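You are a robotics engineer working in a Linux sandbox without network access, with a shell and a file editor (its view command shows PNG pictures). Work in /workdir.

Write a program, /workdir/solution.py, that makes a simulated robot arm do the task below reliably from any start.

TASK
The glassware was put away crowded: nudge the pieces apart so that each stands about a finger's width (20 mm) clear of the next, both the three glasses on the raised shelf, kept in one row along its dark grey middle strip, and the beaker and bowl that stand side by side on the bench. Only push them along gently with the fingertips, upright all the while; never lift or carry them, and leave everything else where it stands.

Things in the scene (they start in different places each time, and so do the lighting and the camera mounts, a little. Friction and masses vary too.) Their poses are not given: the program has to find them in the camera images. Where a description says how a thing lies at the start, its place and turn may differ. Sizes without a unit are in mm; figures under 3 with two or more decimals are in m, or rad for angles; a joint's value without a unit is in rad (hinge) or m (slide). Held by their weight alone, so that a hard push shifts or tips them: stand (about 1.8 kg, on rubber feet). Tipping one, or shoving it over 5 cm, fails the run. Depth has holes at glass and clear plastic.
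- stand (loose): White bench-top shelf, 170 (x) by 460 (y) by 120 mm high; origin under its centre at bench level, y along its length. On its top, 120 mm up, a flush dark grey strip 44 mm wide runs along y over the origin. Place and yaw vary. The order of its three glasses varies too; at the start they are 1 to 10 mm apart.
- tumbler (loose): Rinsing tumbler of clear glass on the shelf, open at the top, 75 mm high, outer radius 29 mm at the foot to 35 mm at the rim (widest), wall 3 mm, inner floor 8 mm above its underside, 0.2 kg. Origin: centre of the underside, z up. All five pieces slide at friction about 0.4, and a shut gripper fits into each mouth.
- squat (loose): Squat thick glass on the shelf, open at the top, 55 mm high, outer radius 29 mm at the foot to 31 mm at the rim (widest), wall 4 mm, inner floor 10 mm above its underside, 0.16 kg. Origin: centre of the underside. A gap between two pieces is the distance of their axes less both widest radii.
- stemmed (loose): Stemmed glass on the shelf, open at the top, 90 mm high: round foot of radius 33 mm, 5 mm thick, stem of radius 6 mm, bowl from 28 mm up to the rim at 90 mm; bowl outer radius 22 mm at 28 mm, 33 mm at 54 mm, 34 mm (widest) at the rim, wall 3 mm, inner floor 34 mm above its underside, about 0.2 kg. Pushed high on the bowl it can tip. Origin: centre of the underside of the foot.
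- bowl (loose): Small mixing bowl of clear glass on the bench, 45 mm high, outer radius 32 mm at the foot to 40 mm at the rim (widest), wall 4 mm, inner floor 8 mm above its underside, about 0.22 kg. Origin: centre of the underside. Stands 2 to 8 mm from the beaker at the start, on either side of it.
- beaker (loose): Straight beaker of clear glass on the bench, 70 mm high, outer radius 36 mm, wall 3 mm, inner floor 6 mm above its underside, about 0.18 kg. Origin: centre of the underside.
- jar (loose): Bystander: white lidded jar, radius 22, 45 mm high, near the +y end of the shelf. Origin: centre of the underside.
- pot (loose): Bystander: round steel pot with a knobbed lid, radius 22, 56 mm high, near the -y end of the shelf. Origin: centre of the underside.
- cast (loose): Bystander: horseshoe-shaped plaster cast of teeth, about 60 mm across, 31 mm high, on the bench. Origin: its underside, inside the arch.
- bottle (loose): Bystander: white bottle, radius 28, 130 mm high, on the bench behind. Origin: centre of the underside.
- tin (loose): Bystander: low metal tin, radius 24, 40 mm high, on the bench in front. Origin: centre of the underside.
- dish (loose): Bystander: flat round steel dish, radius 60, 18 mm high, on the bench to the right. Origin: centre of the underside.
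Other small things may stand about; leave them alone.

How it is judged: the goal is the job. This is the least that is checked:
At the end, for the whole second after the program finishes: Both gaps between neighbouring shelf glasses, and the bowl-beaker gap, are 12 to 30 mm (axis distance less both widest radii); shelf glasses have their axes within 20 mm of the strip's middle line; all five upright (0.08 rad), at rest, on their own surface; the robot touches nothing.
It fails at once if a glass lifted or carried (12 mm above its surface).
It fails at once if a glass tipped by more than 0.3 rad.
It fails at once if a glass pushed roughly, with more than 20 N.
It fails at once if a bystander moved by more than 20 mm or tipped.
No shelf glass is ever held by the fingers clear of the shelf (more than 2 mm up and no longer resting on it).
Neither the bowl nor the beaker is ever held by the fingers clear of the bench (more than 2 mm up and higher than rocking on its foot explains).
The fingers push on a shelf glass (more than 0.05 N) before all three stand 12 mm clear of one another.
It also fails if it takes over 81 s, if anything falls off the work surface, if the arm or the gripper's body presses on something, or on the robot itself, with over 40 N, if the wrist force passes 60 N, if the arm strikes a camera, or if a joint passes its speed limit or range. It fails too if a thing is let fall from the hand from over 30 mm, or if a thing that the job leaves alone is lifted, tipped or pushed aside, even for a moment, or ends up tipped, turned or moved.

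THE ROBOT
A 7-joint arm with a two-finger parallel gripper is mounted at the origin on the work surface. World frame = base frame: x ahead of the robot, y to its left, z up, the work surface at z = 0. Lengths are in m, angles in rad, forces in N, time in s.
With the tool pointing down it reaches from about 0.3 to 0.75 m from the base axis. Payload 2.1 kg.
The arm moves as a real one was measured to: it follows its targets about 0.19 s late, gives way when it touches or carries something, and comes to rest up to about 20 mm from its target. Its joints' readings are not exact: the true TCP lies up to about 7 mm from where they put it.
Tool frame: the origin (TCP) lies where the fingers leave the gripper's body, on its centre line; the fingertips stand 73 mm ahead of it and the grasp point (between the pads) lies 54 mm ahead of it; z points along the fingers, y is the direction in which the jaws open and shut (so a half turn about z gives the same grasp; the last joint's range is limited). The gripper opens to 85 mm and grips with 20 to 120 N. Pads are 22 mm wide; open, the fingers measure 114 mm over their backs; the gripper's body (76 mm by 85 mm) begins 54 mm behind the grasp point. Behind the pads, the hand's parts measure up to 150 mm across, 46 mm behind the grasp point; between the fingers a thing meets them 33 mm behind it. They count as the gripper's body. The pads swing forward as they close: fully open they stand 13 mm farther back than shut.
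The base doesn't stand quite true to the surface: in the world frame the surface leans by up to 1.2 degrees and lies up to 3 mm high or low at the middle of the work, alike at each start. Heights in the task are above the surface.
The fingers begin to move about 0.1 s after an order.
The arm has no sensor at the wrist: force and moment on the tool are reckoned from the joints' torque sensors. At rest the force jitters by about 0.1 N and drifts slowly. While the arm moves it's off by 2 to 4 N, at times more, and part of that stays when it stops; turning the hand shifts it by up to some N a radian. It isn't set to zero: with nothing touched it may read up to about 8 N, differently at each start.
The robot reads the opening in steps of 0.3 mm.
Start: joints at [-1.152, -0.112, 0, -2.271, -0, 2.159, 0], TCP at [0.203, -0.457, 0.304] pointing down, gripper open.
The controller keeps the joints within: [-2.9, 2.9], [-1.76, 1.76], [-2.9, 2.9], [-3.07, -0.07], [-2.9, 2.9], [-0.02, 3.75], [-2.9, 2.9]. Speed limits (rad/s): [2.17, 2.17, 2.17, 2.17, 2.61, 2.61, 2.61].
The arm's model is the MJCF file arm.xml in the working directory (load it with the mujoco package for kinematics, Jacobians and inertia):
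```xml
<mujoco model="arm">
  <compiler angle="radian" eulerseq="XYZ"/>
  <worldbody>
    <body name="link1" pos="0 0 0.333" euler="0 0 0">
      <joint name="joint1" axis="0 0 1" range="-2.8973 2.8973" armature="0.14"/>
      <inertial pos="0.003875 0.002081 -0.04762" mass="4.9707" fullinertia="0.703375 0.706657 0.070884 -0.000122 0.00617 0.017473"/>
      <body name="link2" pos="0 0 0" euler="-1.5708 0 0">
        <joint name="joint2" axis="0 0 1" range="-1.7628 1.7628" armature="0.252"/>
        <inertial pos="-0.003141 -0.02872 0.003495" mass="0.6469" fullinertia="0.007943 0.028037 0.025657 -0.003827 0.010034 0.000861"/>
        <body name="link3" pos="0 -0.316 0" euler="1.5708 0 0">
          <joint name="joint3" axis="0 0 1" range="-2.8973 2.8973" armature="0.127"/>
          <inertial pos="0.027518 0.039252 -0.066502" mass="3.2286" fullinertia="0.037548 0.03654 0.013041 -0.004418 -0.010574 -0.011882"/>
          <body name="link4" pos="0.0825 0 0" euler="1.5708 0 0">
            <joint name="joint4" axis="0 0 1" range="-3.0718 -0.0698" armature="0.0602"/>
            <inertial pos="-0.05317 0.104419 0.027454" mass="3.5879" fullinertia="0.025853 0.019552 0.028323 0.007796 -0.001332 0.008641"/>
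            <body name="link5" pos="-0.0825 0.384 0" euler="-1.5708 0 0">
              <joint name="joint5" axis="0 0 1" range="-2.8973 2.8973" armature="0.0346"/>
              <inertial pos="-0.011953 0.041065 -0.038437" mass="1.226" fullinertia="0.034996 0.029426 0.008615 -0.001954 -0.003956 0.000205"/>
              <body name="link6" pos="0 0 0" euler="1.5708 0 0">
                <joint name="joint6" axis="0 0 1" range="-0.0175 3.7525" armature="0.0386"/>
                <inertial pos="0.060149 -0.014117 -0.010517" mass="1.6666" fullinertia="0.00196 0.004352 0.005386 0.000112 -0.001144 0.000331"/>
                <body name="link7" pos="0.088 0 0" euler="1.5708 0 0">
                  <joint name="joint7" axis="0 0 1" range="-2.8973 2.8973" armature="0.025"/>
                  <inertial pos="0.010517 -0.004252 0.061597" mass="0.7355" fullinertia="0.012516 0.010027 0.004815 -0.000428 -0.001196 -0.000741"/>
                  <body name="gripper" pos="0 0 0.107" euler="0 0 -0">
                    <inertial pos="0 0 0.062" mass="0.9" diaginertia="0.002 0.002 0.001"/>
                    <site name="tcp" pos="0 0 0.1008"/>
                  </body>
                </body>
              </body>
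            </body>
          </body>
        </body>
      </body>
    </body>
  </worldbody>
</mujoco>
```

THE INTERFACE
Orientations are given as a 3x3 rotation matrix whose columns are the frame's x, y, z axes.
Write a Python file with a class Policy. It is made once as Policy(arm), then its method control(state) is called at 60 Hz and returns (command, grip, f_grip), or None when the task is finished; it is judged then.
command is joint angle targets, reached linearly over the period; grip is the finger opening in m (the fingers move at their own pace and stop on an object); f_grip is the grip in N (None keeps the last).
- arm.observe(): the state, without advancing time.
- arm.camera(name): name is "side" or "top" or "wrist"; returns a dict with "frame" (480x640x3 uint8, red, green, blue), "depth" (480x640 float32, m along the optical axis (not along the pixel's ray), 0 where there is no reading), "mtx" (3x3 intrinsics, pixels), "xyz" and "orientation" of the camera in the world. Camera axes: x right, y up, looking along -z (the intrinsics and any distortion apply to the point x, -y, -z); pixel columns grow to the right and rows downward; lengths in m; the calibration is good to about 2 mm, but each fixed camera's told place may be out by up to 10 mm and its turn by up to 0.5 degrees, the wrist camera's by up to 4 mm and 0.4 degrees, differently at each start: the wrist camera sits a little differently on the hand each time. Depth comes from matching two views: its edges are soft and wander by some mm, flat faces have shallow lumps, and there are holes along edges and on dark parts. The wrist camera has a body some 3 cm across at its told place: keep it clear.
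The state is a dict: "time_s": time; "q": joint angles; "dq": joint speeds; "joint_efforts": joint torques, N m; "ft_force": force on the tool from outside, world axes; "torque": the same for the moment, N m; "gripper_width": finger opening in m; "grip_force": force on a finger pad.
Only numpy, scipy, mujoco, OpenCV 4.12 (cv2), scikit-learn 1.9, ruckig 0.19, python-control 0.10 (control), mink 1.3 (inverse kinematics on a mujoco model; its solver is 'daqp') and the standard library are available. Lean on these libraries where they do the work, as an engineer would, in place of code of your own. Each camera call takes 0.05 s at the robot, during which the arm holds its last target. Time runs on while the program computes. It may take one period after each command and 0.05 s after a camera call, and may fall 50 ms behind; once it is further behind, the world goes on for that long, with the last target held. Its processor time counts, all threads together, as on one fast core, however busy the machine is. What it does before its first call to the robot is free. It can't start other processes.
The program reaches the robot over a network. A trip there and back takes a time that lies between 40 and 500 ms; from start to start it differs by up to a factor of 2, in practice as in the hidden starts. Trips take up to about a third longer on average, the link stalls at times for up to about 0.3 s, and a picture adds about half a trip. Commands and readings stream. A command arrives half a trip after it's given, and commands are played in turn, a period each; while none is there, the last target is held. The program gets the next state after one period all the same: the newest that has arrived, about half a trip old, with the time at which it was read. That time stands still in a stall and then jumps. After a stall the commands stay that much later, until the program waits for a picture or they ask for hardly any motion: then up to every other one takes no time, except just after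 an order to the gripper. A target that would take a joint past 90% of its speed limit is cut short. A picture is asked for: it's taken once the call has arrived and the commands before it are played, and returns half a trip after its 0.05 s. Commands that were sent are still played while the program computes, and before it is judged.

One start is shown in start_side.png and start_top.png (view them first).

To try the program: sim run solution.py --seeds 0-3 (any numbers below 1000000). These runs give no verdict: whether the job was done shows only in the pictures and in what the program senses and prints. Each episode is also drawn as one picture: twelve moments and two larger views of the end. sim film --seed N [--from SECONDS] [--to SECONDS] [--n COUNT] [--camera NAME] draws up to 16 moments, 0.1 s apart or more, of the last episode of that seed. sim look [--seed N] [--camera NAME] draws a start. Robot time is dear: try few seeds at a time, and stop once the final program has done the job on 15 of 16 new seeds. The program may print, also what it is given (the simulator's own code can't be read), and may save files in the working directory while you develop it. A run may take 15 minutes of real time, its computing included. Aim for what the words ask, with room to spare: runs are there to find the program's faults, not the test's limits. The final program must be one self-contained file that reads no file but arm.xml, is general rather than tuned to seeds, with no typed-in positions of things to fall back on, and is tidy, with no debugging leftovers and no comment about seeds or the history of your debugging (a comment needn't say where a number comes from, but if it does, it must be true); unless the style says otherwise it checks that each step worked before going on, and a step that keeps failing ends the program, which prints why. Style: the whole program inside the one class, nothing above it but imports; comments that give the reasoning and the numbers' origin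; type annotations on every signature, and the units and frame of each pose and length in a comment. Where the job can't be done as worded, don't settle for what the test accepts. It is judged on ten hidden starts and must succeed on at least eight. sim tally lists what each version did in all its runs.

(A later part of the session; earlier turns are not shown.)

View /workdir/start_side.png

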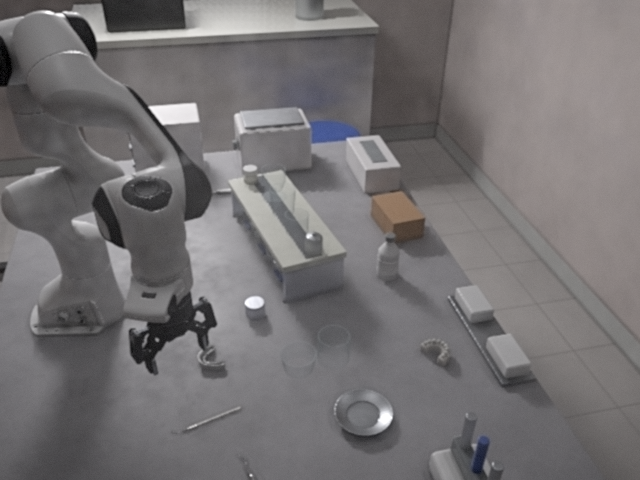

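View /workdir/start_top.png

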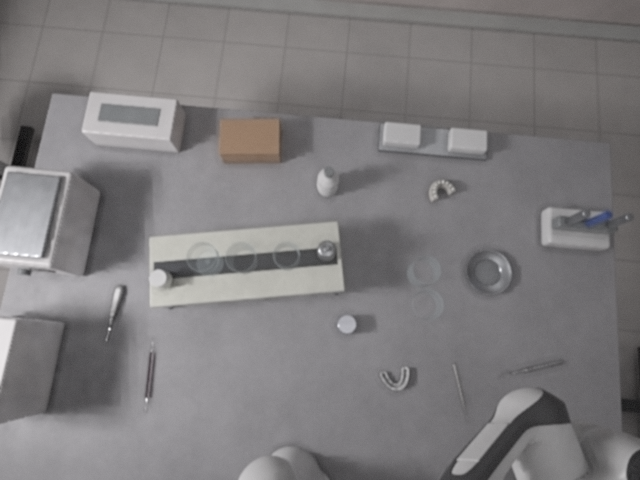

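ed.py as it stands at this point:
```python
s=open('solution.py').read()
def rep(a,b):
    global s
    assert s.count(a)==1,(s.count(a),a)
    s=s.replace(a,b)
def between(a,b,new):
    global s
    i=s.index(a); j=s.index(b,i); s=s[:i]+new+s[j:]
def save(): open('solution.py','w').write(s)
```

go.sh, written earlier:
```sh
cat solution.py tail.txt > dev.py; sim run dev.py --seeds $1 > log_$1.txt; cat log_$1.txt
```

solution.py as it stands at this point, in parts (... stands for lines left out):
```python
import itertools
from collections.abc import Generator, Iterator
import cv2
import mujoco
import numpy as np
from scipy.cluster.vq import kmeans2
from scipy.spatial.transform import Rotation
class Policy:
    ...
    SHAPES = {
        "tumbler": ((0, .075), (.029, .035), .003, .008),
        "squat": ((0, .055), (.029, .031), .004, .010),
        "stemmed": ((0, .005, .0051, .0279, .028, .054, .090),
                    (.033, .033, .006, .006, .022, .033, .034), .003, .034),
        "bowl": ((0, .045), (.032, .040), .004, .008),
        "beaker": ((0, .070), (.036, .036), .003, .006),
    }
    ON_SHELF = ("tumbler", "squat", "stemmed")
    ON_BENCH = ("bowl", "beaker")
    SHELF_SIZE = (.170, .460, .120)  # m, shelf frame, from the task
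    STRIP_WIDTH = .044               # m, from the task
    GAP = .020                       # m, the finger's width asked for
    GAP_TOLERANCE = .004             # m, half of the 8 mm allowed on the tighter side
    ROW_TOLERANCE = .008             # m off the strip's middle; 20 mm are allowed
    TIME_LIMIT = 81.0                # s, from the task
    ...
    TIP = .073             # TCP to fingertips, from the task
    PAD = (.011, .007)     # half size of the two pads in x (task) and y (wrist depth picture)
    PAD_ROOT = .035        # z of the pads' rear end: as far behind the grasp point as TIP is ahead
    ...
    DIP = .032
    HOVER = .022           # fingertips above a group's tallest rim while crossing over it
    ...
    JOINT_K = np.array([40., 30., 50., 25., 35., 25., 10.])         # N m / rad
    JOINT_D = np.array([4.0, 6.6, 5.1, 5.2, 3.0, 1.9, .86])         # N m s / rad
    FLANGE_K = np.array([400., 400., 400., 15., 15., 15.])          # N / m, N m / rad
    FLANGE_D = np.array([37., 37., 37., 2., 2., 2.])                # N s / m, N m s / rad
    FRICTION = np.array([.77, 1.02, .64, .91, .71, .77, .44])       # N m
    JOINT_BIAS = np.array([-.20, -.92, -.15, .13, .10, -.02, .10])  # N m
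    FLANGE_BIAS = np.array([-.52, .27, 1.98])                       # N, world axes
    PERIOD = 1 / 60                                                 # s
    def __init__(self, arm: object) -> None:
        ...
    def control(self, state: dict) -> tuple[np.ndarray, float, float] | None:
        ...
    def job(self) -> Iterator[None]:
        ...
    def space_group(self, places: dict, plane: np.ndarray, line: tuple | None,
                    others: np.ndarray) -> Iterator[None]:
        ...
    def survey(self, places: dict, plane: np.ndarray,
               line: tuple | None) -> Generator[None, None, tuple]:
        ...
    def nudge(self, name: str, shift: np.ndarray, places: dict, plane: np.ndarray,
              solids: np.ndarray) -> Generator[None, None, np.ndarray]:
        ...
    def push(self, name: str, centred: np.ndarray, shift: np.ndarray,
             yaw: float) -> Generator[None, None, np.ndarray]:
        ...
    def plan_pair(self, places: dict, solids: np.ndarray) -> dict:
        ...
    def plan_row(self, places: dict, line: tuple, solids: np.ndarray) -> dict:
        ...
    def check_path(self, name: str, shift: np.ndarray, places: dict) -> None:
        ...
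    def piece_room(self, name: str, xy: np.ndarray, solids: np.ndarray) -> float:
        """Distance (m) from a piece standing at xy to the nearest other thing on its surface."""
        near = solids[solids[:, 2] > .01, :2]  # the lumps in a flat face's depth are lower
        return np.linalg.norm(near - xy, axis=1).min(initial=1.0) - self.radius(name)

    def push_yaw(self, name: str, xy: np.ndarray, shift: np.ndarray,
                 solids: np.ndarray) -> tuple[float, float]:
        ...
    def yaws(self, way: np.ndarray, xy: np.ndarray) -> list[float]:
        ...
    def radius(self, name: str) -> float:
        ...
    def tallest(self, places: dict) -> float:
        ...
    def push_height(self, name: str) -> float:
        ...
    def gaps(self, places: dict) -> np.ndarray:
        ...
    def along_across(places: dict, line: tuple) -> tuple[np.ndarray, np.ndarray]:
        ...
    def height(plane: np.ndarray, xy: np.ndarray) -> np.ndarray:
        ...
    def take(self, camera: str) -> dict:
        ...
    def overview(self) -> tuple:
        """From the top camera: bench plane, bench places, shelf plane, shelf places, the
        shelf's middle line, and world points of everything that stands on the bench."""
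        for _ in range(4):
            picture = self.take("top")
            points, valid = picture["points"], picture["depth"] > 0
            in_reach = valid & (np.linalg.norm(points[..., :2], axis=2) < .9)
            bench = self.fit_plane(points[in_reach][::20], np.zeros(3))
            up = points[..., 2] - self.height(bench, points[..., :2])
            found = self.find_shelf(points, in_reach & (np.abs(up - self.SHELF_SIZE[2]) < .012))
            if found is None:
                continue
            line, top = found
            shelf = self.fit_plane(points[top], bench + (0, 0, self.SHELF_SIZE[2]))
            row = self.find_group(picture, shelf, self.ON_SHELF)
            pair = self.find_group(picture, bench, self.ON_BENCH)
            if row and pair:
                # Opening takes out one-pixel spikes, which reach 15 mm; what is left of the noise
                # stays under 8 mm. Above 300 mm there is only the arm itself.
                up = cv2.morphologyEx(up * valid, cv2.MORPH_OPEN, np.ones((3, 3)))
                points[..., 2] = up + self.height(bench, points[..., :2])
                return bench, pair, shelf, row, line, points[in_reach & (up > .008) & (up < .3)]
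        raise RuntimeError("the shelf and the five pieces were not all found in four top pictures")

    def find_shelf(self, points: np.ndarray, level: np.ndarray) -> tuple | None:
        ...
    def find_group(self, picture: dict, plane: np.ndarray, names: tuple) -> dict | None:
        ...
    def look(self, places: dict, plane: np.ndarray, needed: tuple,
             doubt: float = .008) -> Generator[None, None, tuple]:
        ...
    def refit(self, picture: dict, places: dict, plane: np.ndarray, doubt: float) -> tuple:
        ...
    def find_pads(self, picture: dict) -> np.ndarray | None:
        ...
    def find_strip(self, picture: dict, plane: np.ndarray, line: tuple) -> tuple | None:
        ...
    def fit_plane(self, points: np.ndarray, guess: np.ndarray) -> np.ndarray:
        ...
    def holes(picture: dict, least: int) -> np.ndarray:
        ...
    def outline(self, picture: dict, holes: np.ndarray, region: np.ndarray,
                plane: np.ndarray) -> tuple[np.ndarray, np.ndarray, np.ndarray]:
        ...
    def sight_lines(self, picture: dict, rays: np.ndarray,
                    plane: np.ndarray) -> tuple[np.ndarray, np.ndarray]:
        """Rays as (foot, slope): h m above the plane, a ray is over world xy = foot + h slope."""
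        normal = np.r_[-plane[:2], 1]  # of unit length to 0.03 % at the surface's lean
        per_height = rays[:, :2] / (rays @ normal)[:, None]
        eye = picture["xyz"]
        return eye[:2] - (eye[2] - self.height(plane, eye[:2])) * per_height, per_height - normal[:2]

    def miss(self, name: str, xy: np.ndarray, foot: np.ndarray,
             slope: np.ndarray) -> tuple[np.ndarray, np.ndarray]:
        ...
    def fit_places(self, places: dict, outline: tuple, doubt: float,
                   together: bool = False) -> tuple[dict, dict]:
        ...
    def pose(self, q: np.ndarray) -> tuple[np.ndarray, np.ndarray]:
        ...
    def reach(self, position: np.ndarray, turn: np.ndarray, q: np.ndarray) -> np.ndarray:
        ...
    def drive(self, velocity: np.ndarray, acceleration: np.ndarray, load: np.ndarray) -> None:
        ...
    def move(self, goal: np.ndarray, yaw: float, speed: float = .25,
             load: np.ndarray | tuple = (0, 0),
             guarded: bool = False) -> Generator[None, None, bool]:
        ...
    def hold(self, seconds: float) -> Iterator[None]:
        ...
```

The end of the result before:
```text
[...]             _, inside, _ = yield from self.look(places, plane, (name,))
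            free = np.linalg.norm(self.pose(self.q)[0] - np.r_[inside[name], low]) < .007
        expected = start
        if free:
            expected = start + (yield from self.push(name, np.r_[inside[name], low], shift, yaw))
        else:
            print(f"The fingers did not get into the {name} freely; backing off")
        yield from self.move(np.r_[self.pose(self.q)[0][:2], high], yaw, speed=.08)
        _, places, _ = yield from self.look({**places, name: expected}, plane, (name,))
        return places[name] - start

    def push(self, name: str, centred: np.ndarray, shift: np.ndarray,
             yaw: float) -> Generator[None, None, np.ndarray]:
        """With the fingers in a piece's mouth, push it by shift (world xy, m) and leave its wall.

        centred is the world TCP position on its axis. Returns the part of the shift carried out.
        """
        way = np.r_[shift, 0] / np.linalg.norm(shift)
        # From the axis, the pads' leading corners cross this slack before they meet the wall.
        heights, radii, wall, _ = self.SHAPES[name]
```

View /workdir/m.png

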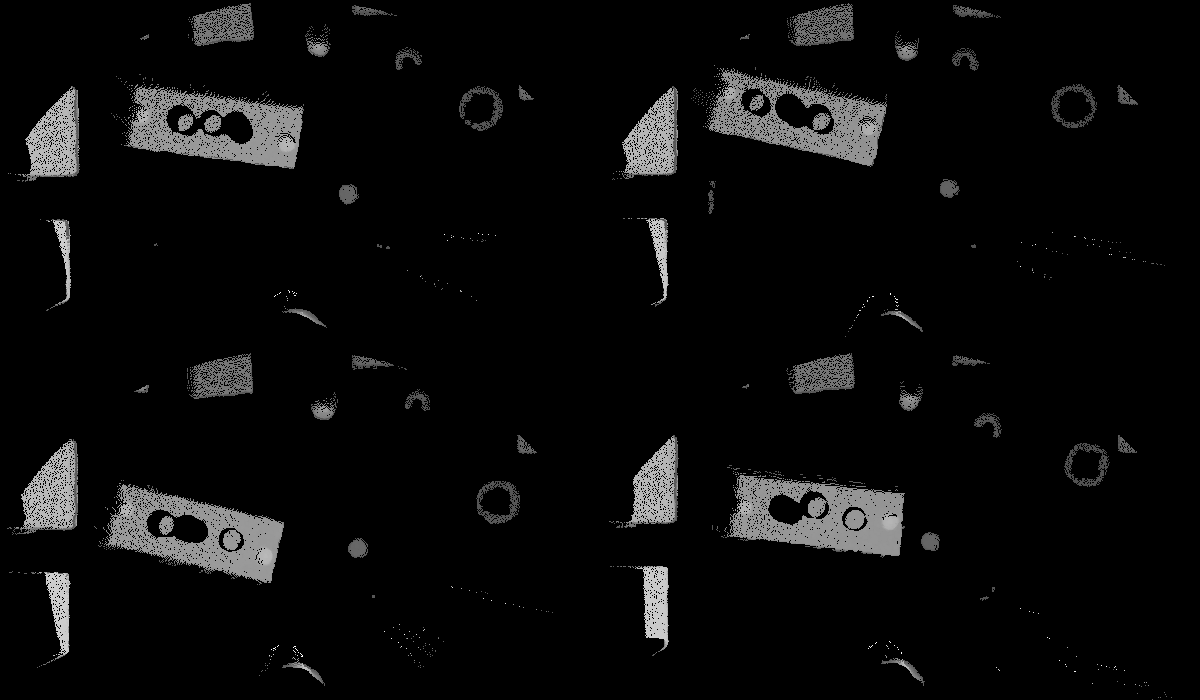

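```bash
cd /workdir; python - <<'E'
from ed import *
between("                # Opening takes out",'        raise RuntimeError("the shelf and the five','''                # Single pixels of bare bench read up to 10 mm high; opening takes them out.
                # Above 300 mm there is only the arm itself.
                raised = cv2.morphologyEx(up * valid, cv2.MORPH_OPEN, np.ones((3, 3)))
                others = points[in_reach & (raised > .008) & (up < .3) & ~top]
                return bench, pair, shelf, row, line, np.vstack([others, self.onto(shelf, points[top])])
''')
rep('''                return bench, pair, shelf, row, line, np.vstack([others, self.onto(shelf, points[top])])
''','''                flat_top = np.c_[points[top][:, :2], self.height(shelf, points[top][:, :2])]
                return bench, pair, shelf, row, line, np.vstack([others, flat_top])
''')
rep("  # the lumps in a flat face's depth are lower","  # anything lower is the surface itself")
rep('''        return eye[:2] - (eye[2] - self.height(plane, eye[:2])) * per_height, per_height - normal[:2]''','''        foot = eye[:2] - (eye[2] - self.height(plane, eye[:2])) * per_height
        return foot, per_height - normal[:2]''')
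save()
E
awk 'length>100{print FILENAME": "FNR}' solution.py; sim run solution.py --seeds 100-103 | tee f1.txt
```

```text
seed 100: ran (32.35 s, 0.17 s of it while the program computed)
  peaks (forces smoothed over 0.04 s; joint_speed as a share of its limit): {'wrist_N': 2.33, 'joint_speed': 0.77}
  printed:
    Done, bench pair: gaps [20.3] mm
    Done, shelf row: gaps [20.4 20.2] mm, at most 1.6 mm off the strip's middle
seed 101: ran (33.02 s, 0.17 s of it while the program computed)
  peaks (forces smoothed over 0.04 s; joint_speed as a share of its limit): {'wrist_N': 2.46, 'joint_speed': 0.77}
  printed:
    Done, bench pair: gaps [19.7] mm
    Done, shelf row: gaps [21.3 19.1] mm, at most 2.5 mm off the strip's middle
seed 102: ran (31.32 s, 0.1 s of it while the program computed)
  peaks (forces smoothed over 0.04 s; joint_speed as a share of its limit): {'wrist_N': 2.45, 'joint_speed': 0.77}
  printed:
    Done, bench pair: gaps [21.2] mm
    Done, shelf row: gaps [20.1 19.4] mm, at most 2.4 mm off the strip's middle
seed 103: ran (33.3 s, 0.17 s of it while the program computed)
  peaks (forces smoothed over 0.04 s; joint_speed as a share of its limit): {'wrist_N': 2.17, 'joint_speed': 0.77}
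  printed:
    Done, bench pair: gaps [20.3] mm
    Done, shelf row: gaps [18.8 20.8] mm, at most 2.0 mm off the strip's middle
seed 100 drawn, picture: /workdir/pics/film_23_100.png
seed 101 drawn, picture: /workdir/pics/film_23_101.png
seed 102 drawn, picture: /workdir/pics/film_23_102.png
seed 103 drawn, picture: /workdir/pics/film_23_103.png
4 run
```

```bash
cd /workdir; sim run solution.py --seeds 104-109 | tee f2.txt | grep -v drawn
```

View /workdir/pics/film_23_101.png

```text
seed 104: ran (32.63 s, 0.16 s of it while the program computed)
  peaks (forces smoothed over 0.04 s; joint_speed as a share of its limit): {'wrist_N': 2.47, 'joint_speed': 0.76}
  printed:
    Done, bench pair: gaps [19.6] mm
    Done, shelf row: gaps [20.5 20.1] mm, at most 1.4 mm off the strip's middle
seed 105: ran (31.47 s, 0.17 s of it while the program computed)
  peaks (forces smoothed over 0.04 s; joint_speed as a share of its limit): {'wrist_N': 2.39, 'joint_speed': 0.77}
  printed:
    Done, bench pair: gaps [19.9] mm
    Done, shelf row: gaps [19.7 19.9] mm, at most 1.5 mm off the strip's middle
seed 106: ran (33.11 s, 0.17 s of it while the program computed)
  peaks (forces smoothed over 0.04 s; joint_speed as a share of its limit): {'wrist_N': 2.4, 'joint_speed': 0.76}
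  printed:
    Done, bench pair: gaps [20.3] mm
    Done, shelf row: gaps [21.4 20.6] mm, at most 2.1 mm off the strip's middle
seed 107: ran (30.38 s, 0.13 s of it while the program computed)
  peaks (forces smoothed over 0.04 s; joint_speed as a share of its limit): {'wrist_N': 2.49, 'joint_speed': 0.76}
  printed:
    Done, bench pair: gaps [19.9] mm
    Done, shelf row: gaps [20.3 19.9] mm, at most 3.8 mm off the strip's middle
seed 108: ran (30.78 s, 0.16 s of it while the program computed)
  peaks (forces smoothed over 0.04 s; joint_speed as a share of its limit): {'wrist_N': 2.35, 'joint_speed': 0.76}
  printed:
    Done, bench pair: gaps [20.1] mm
    Done, shelf row: gaps [19.7 22.4] mm, at most 6.3 mm off the strip's middle
seed 109: ran (33.27 s, 0.15 s of it while the program computed)
  peaks (forces smoothed over 0.04 s; joint_speed as a share of its limit): {'wrist_N': 2.33, 'joint_speed': 0.77}
  printed:
    Done, bench pair: gaps [19.9] mm
    Done, shelf row: gaps [18.6 22. ] mm, at most 1.9 mm off the strip's middle
6 run
```

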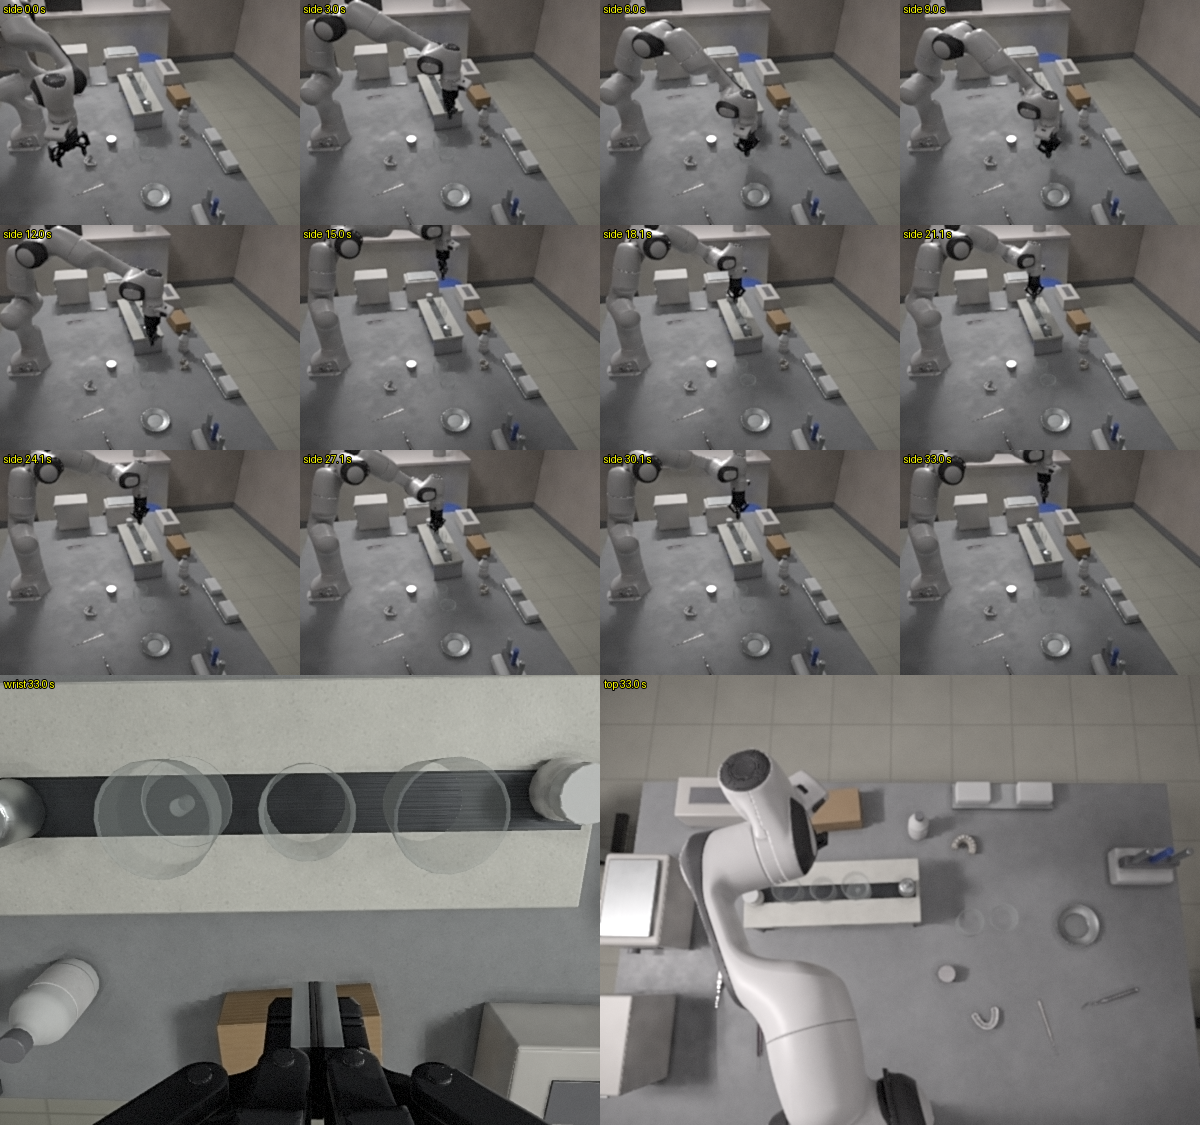

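```bash
cd /workdir; sim run solution.py --seeds 110-115 | tee f3.txt | grep -v drawn; python - <<'E'
import pickle,numpy as np,glob,cv2,re
from solution import Policy
P,L=pickle.load(open('d/run_339109.pkl','rb'))
class A:
    def observe(s): return P[0]['st']
for g in ((.635,.265),(.65,.3),(.66,.32),(.68,.32)):
    p=Policy(A()); C=[]
    try:
        for goal,y in (((.5,-.3,.35),0),((*g,.425),0),((g[0]-.03,g[1]+.1,.31),1.5)):
            for _ in p.move(np.array(goal),y): C.append(p.q)
        print(g,round(np.hypot(*g),3),np.abs(np.diff(C,axis=0)).max(0).round(4)*60)
    except RuntimeError as e: print(g,e)
fs=re.findall(r'picture: (\S+)',''.join(open(f'f{i}.txt').read() for i in (1,2,3)))
I=[cv2.resize(cv2.imread(f)[675:],(900,338)) for f in fs]
for k in (0,1): cv2.imwrite(f'm{k}.png',np.vstack([np.hstack(I[i:i+2]) for i in range(8*k,8*k+8,2)]))
E
sim tally
```

View /workdir/m0.png

View /workdir/m1.png

```text
seed 110: ran (30.11 s, 0.13 s of it while the program computed)
  peaks (forces smoothed over 0.04 s; joint_speed as a share of its limit): {'wrist_N': 2.38, 'joint_speed': 0.77}
  printed:
    Done, bench pair: gaps [20.8] mm
    Done, shelf row: gaps [20.1 21.1] mm, at most 3.1 mm off the strip's middle
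seed 111: ran (32.64 s, 0.17 s of it while the program computed)
  peaks (forces smoothed over 0.04 s; joint_speed as a share of its limit): {'wrist_N': 2.39, 'joint_speed': 0.76}
  printed:
    Done, bench pair: gaps [21.5] mm
    Done, shelf row: gaps [19.4 20.5] mm, at most 5.7 mm off the strip's middle
seed 112: ran (33.18 s, 0.17 s of it while the program computed)
  peaks (forces smoothed over 0.04 s; joint_speed as a share of its limit): {'wrist_N': 2.38, 'joint_speed': 0.77}
  printed:
    Done, bench pair: gaps [19.5] mm
    Done, shelf row: gaps [20.7 20.3] mm, at most 5.0 mm off the strip's middle
seed 113: ran (31.61 s, 0.12 s of it while the program computed)
  peaks (forces smoothed over 0.04 s; joint_speed as a share of its limit): {'wrist_N': 2.26, 'joint_speed': 0.77}
  printed:
    Done, bench pair: gaps [20.8] mm
    Done, shelf row: gaps [22.4 19.9] mm, at most 5.5 mm off the strip's middle
seed 114: ran (30.71 s, 0.1 s of it while the program computed)
  peaks (forces smoothed over 0.04 s; joint_speed as a share of its limit): {'wrist_N': 2.35, 'joint_speed': 0.77}
  printed:
    Done, bench pair: gaps [19.6] mm
    Done, shelf row: gaps [19.6 18.3] mm, at most 6.0 mm off the strip's middle
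seed 115: ran (32.94 s, 0.16 s of it while the program computed)
  peaks (forces smoothed over 0.04 s; joint_speed as a share of its limit): {'wrist_N': 2.39, 'joint_speed': 0.77}
  printed:
    Done, bench pair: gaps [19.5] mm
    Done, shelf row: gaps [20.3 19. ] mm, at most 5.9 mm off the strip's middle
6 run
(0.635, 0.265) 0.688 [0.882 0.564 0.    0.894 0.    0.372 1.974]
(0.65, 0.3) 0.716 [0.882 0.654 0.    1.05  0.    0.402 1.986]
(0.66, 0.32) 0.733 [0.882 0.726 0.    1.194 0.    0.474 1.992]
(0.68, 0.32) the arm cannot reach [0.677 0.309 0.424]
version 1, probe.py: 3 runs, on seeds 4-6; peak wrist force 2 N, highest fall 0 mm, largest shift of a thing to be left alone 0 mm
version 2, probe2.py: 1 runs, on seeds 1; peak wrist force 8 N, highest fall 0 mm, largest shift of a thing to be left alone 0 mm
version 3, dev.py: 2 runs, on seeds 5-6; peak wrist force 2 N, highest fall 0 mm, largest shift of a thing to be left alone 0 mm
version 4, dev.py: 4 runs, on seeds 2-5; peak wrist force 2 N, highest fall 0 mm, largest shift of a thing to be left alone 0 mm
version 5, dev.py: 3 runs, on seeds 2-4; peak wrist force 2 N, highest fall 0 mm, largest shift of a thing to be left alone 0 mm
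version 6, dev.py: 6 runs, on seeds 2,7-11; peak wrist force 2 N, highest fall 0 mm, largest shift of a thing to be left alone 0 mm
version 7, solution.py as it stands: 16 runs, on seeds 100-115; peak wrist force 2 N, highest fall 0 mm, largest shift of a thing to be left alone 0 mm
```

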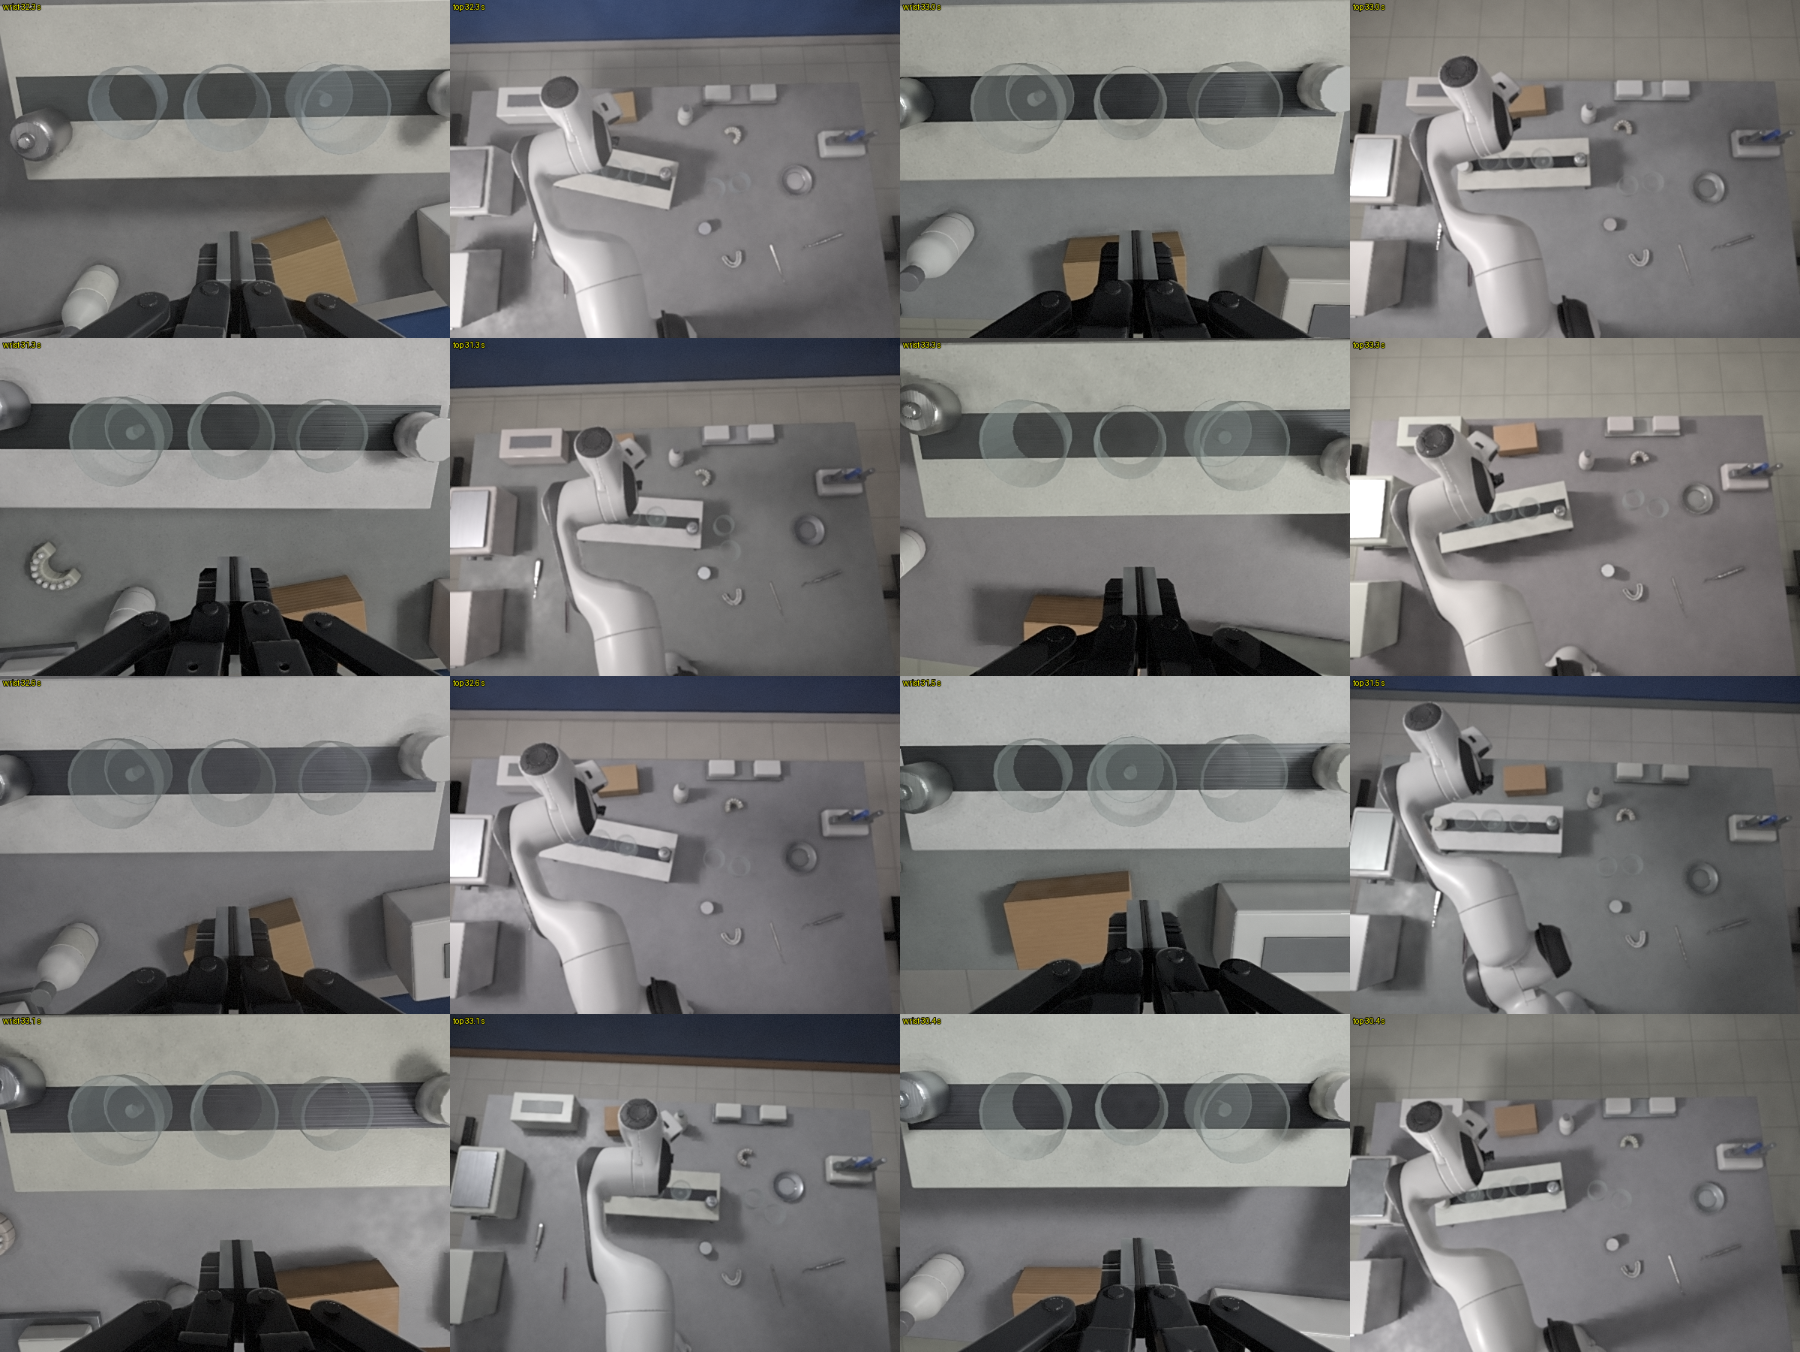

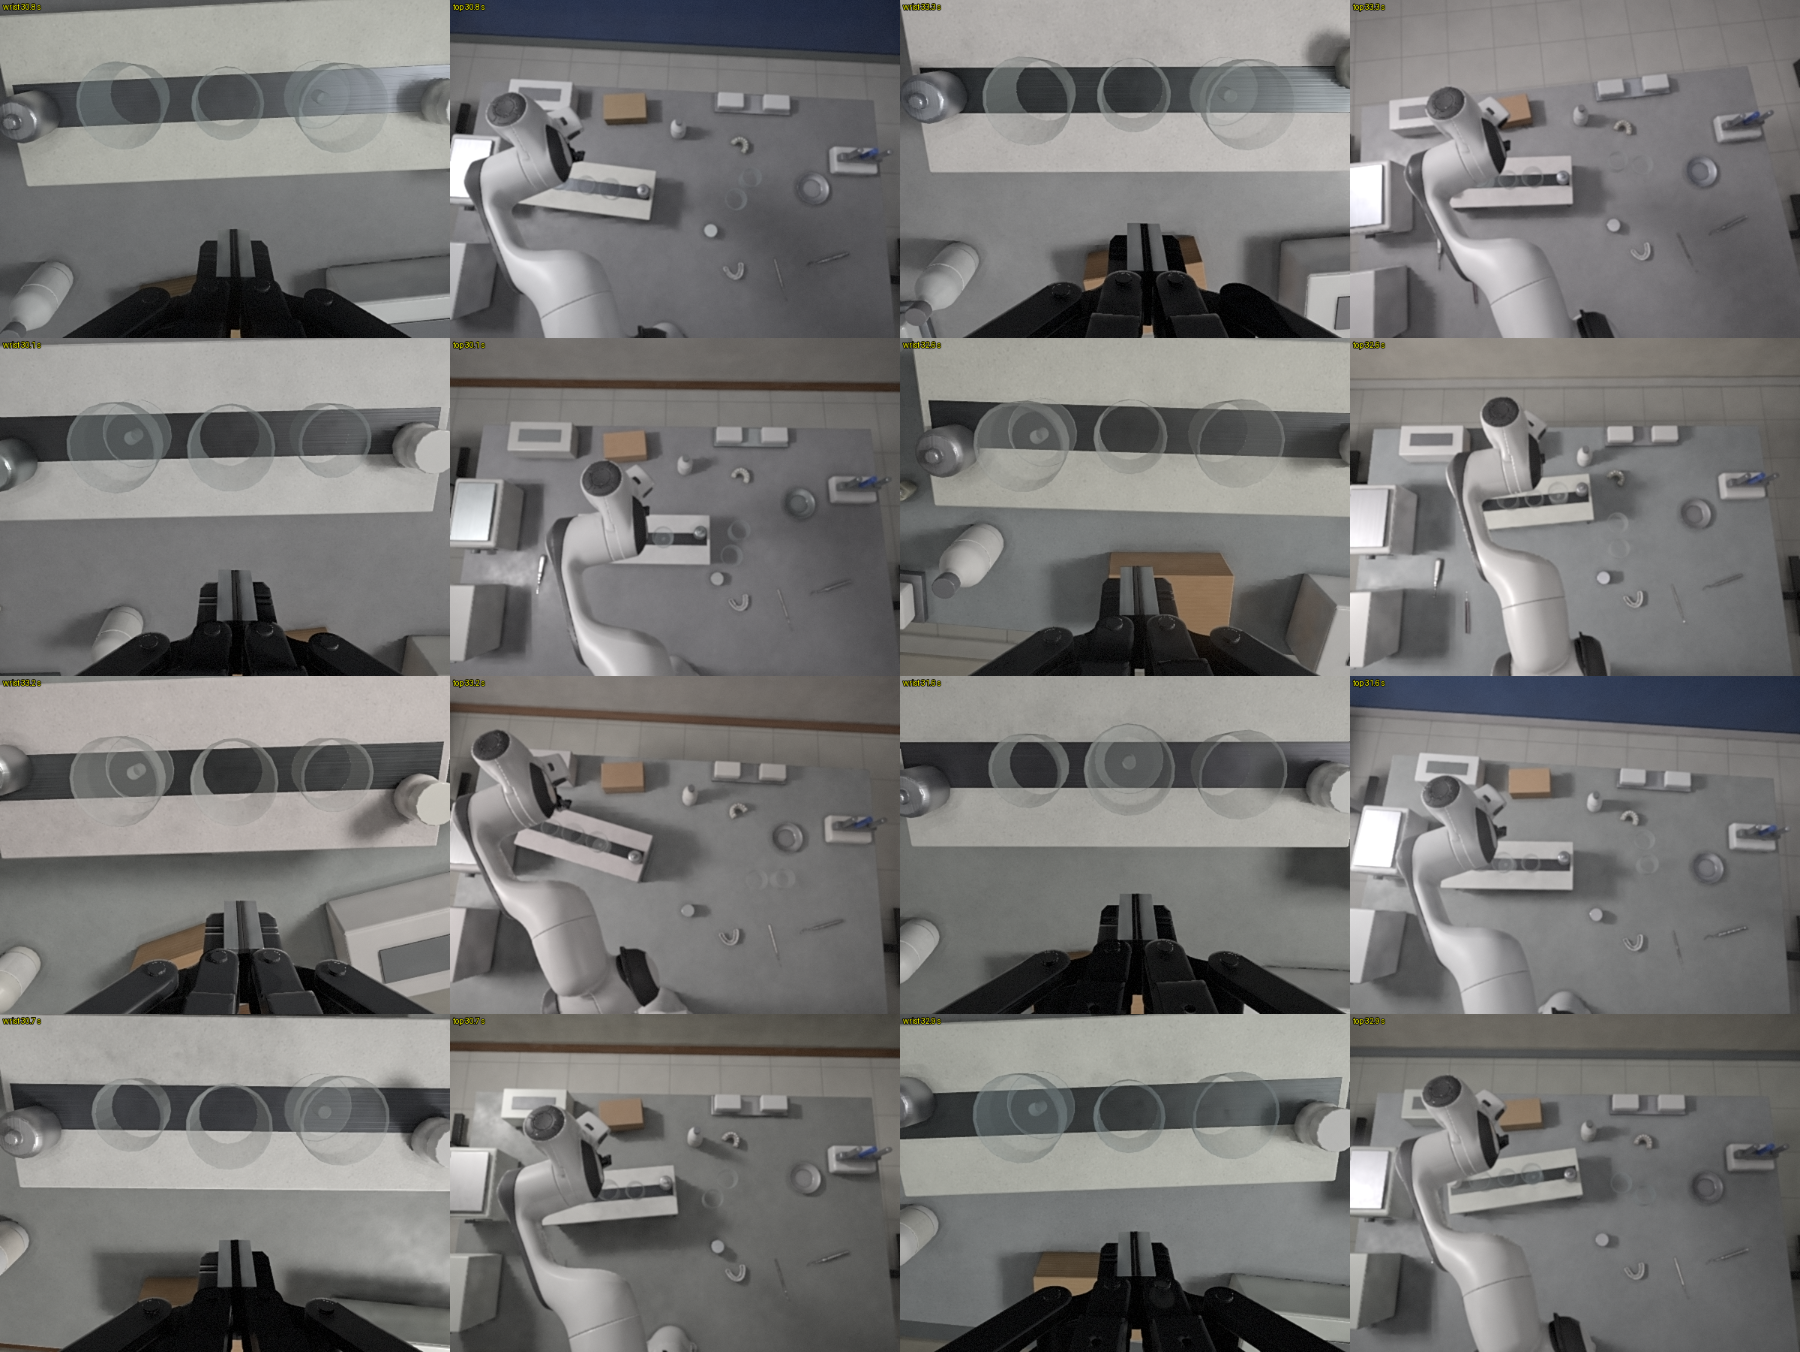

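```bash
cd /workdir; python - <<'E'
import ast
s=open('solution.py').read(); t=ast.parse(s)
print([type(n).__name__ for n in t.body])
F=[n for n in ast.walk(t) if isinstance(n,ast.FunctionDef)]
print('unannotated',[f.name for f in F if f.returns is None or any(a.annotation is None and a.arg!='self' for a in f.args.args)])
print('unused',[f.name for f in F if 'self.'+f.name not in s])
E
grep -n -i -E "seed|pickle|open\(|debug|settle|\.lag" solution.py; mkdir -p dev; mv a.py dev.py ed.py id*.py off.py ov.py probe*.py replay.py v.py go.sh *.txt m*.png d dev/; ls
```

```text
['Import', 'ImportFrom', 'Import', 'Import', 'Import', 'ImportFrom', 'ImportFrom', 'ClassDef']
unannotated []
unused ['__init__', 'control']
arm.xml
dev
pics
solution.py
start_side.png
start_top.png
```

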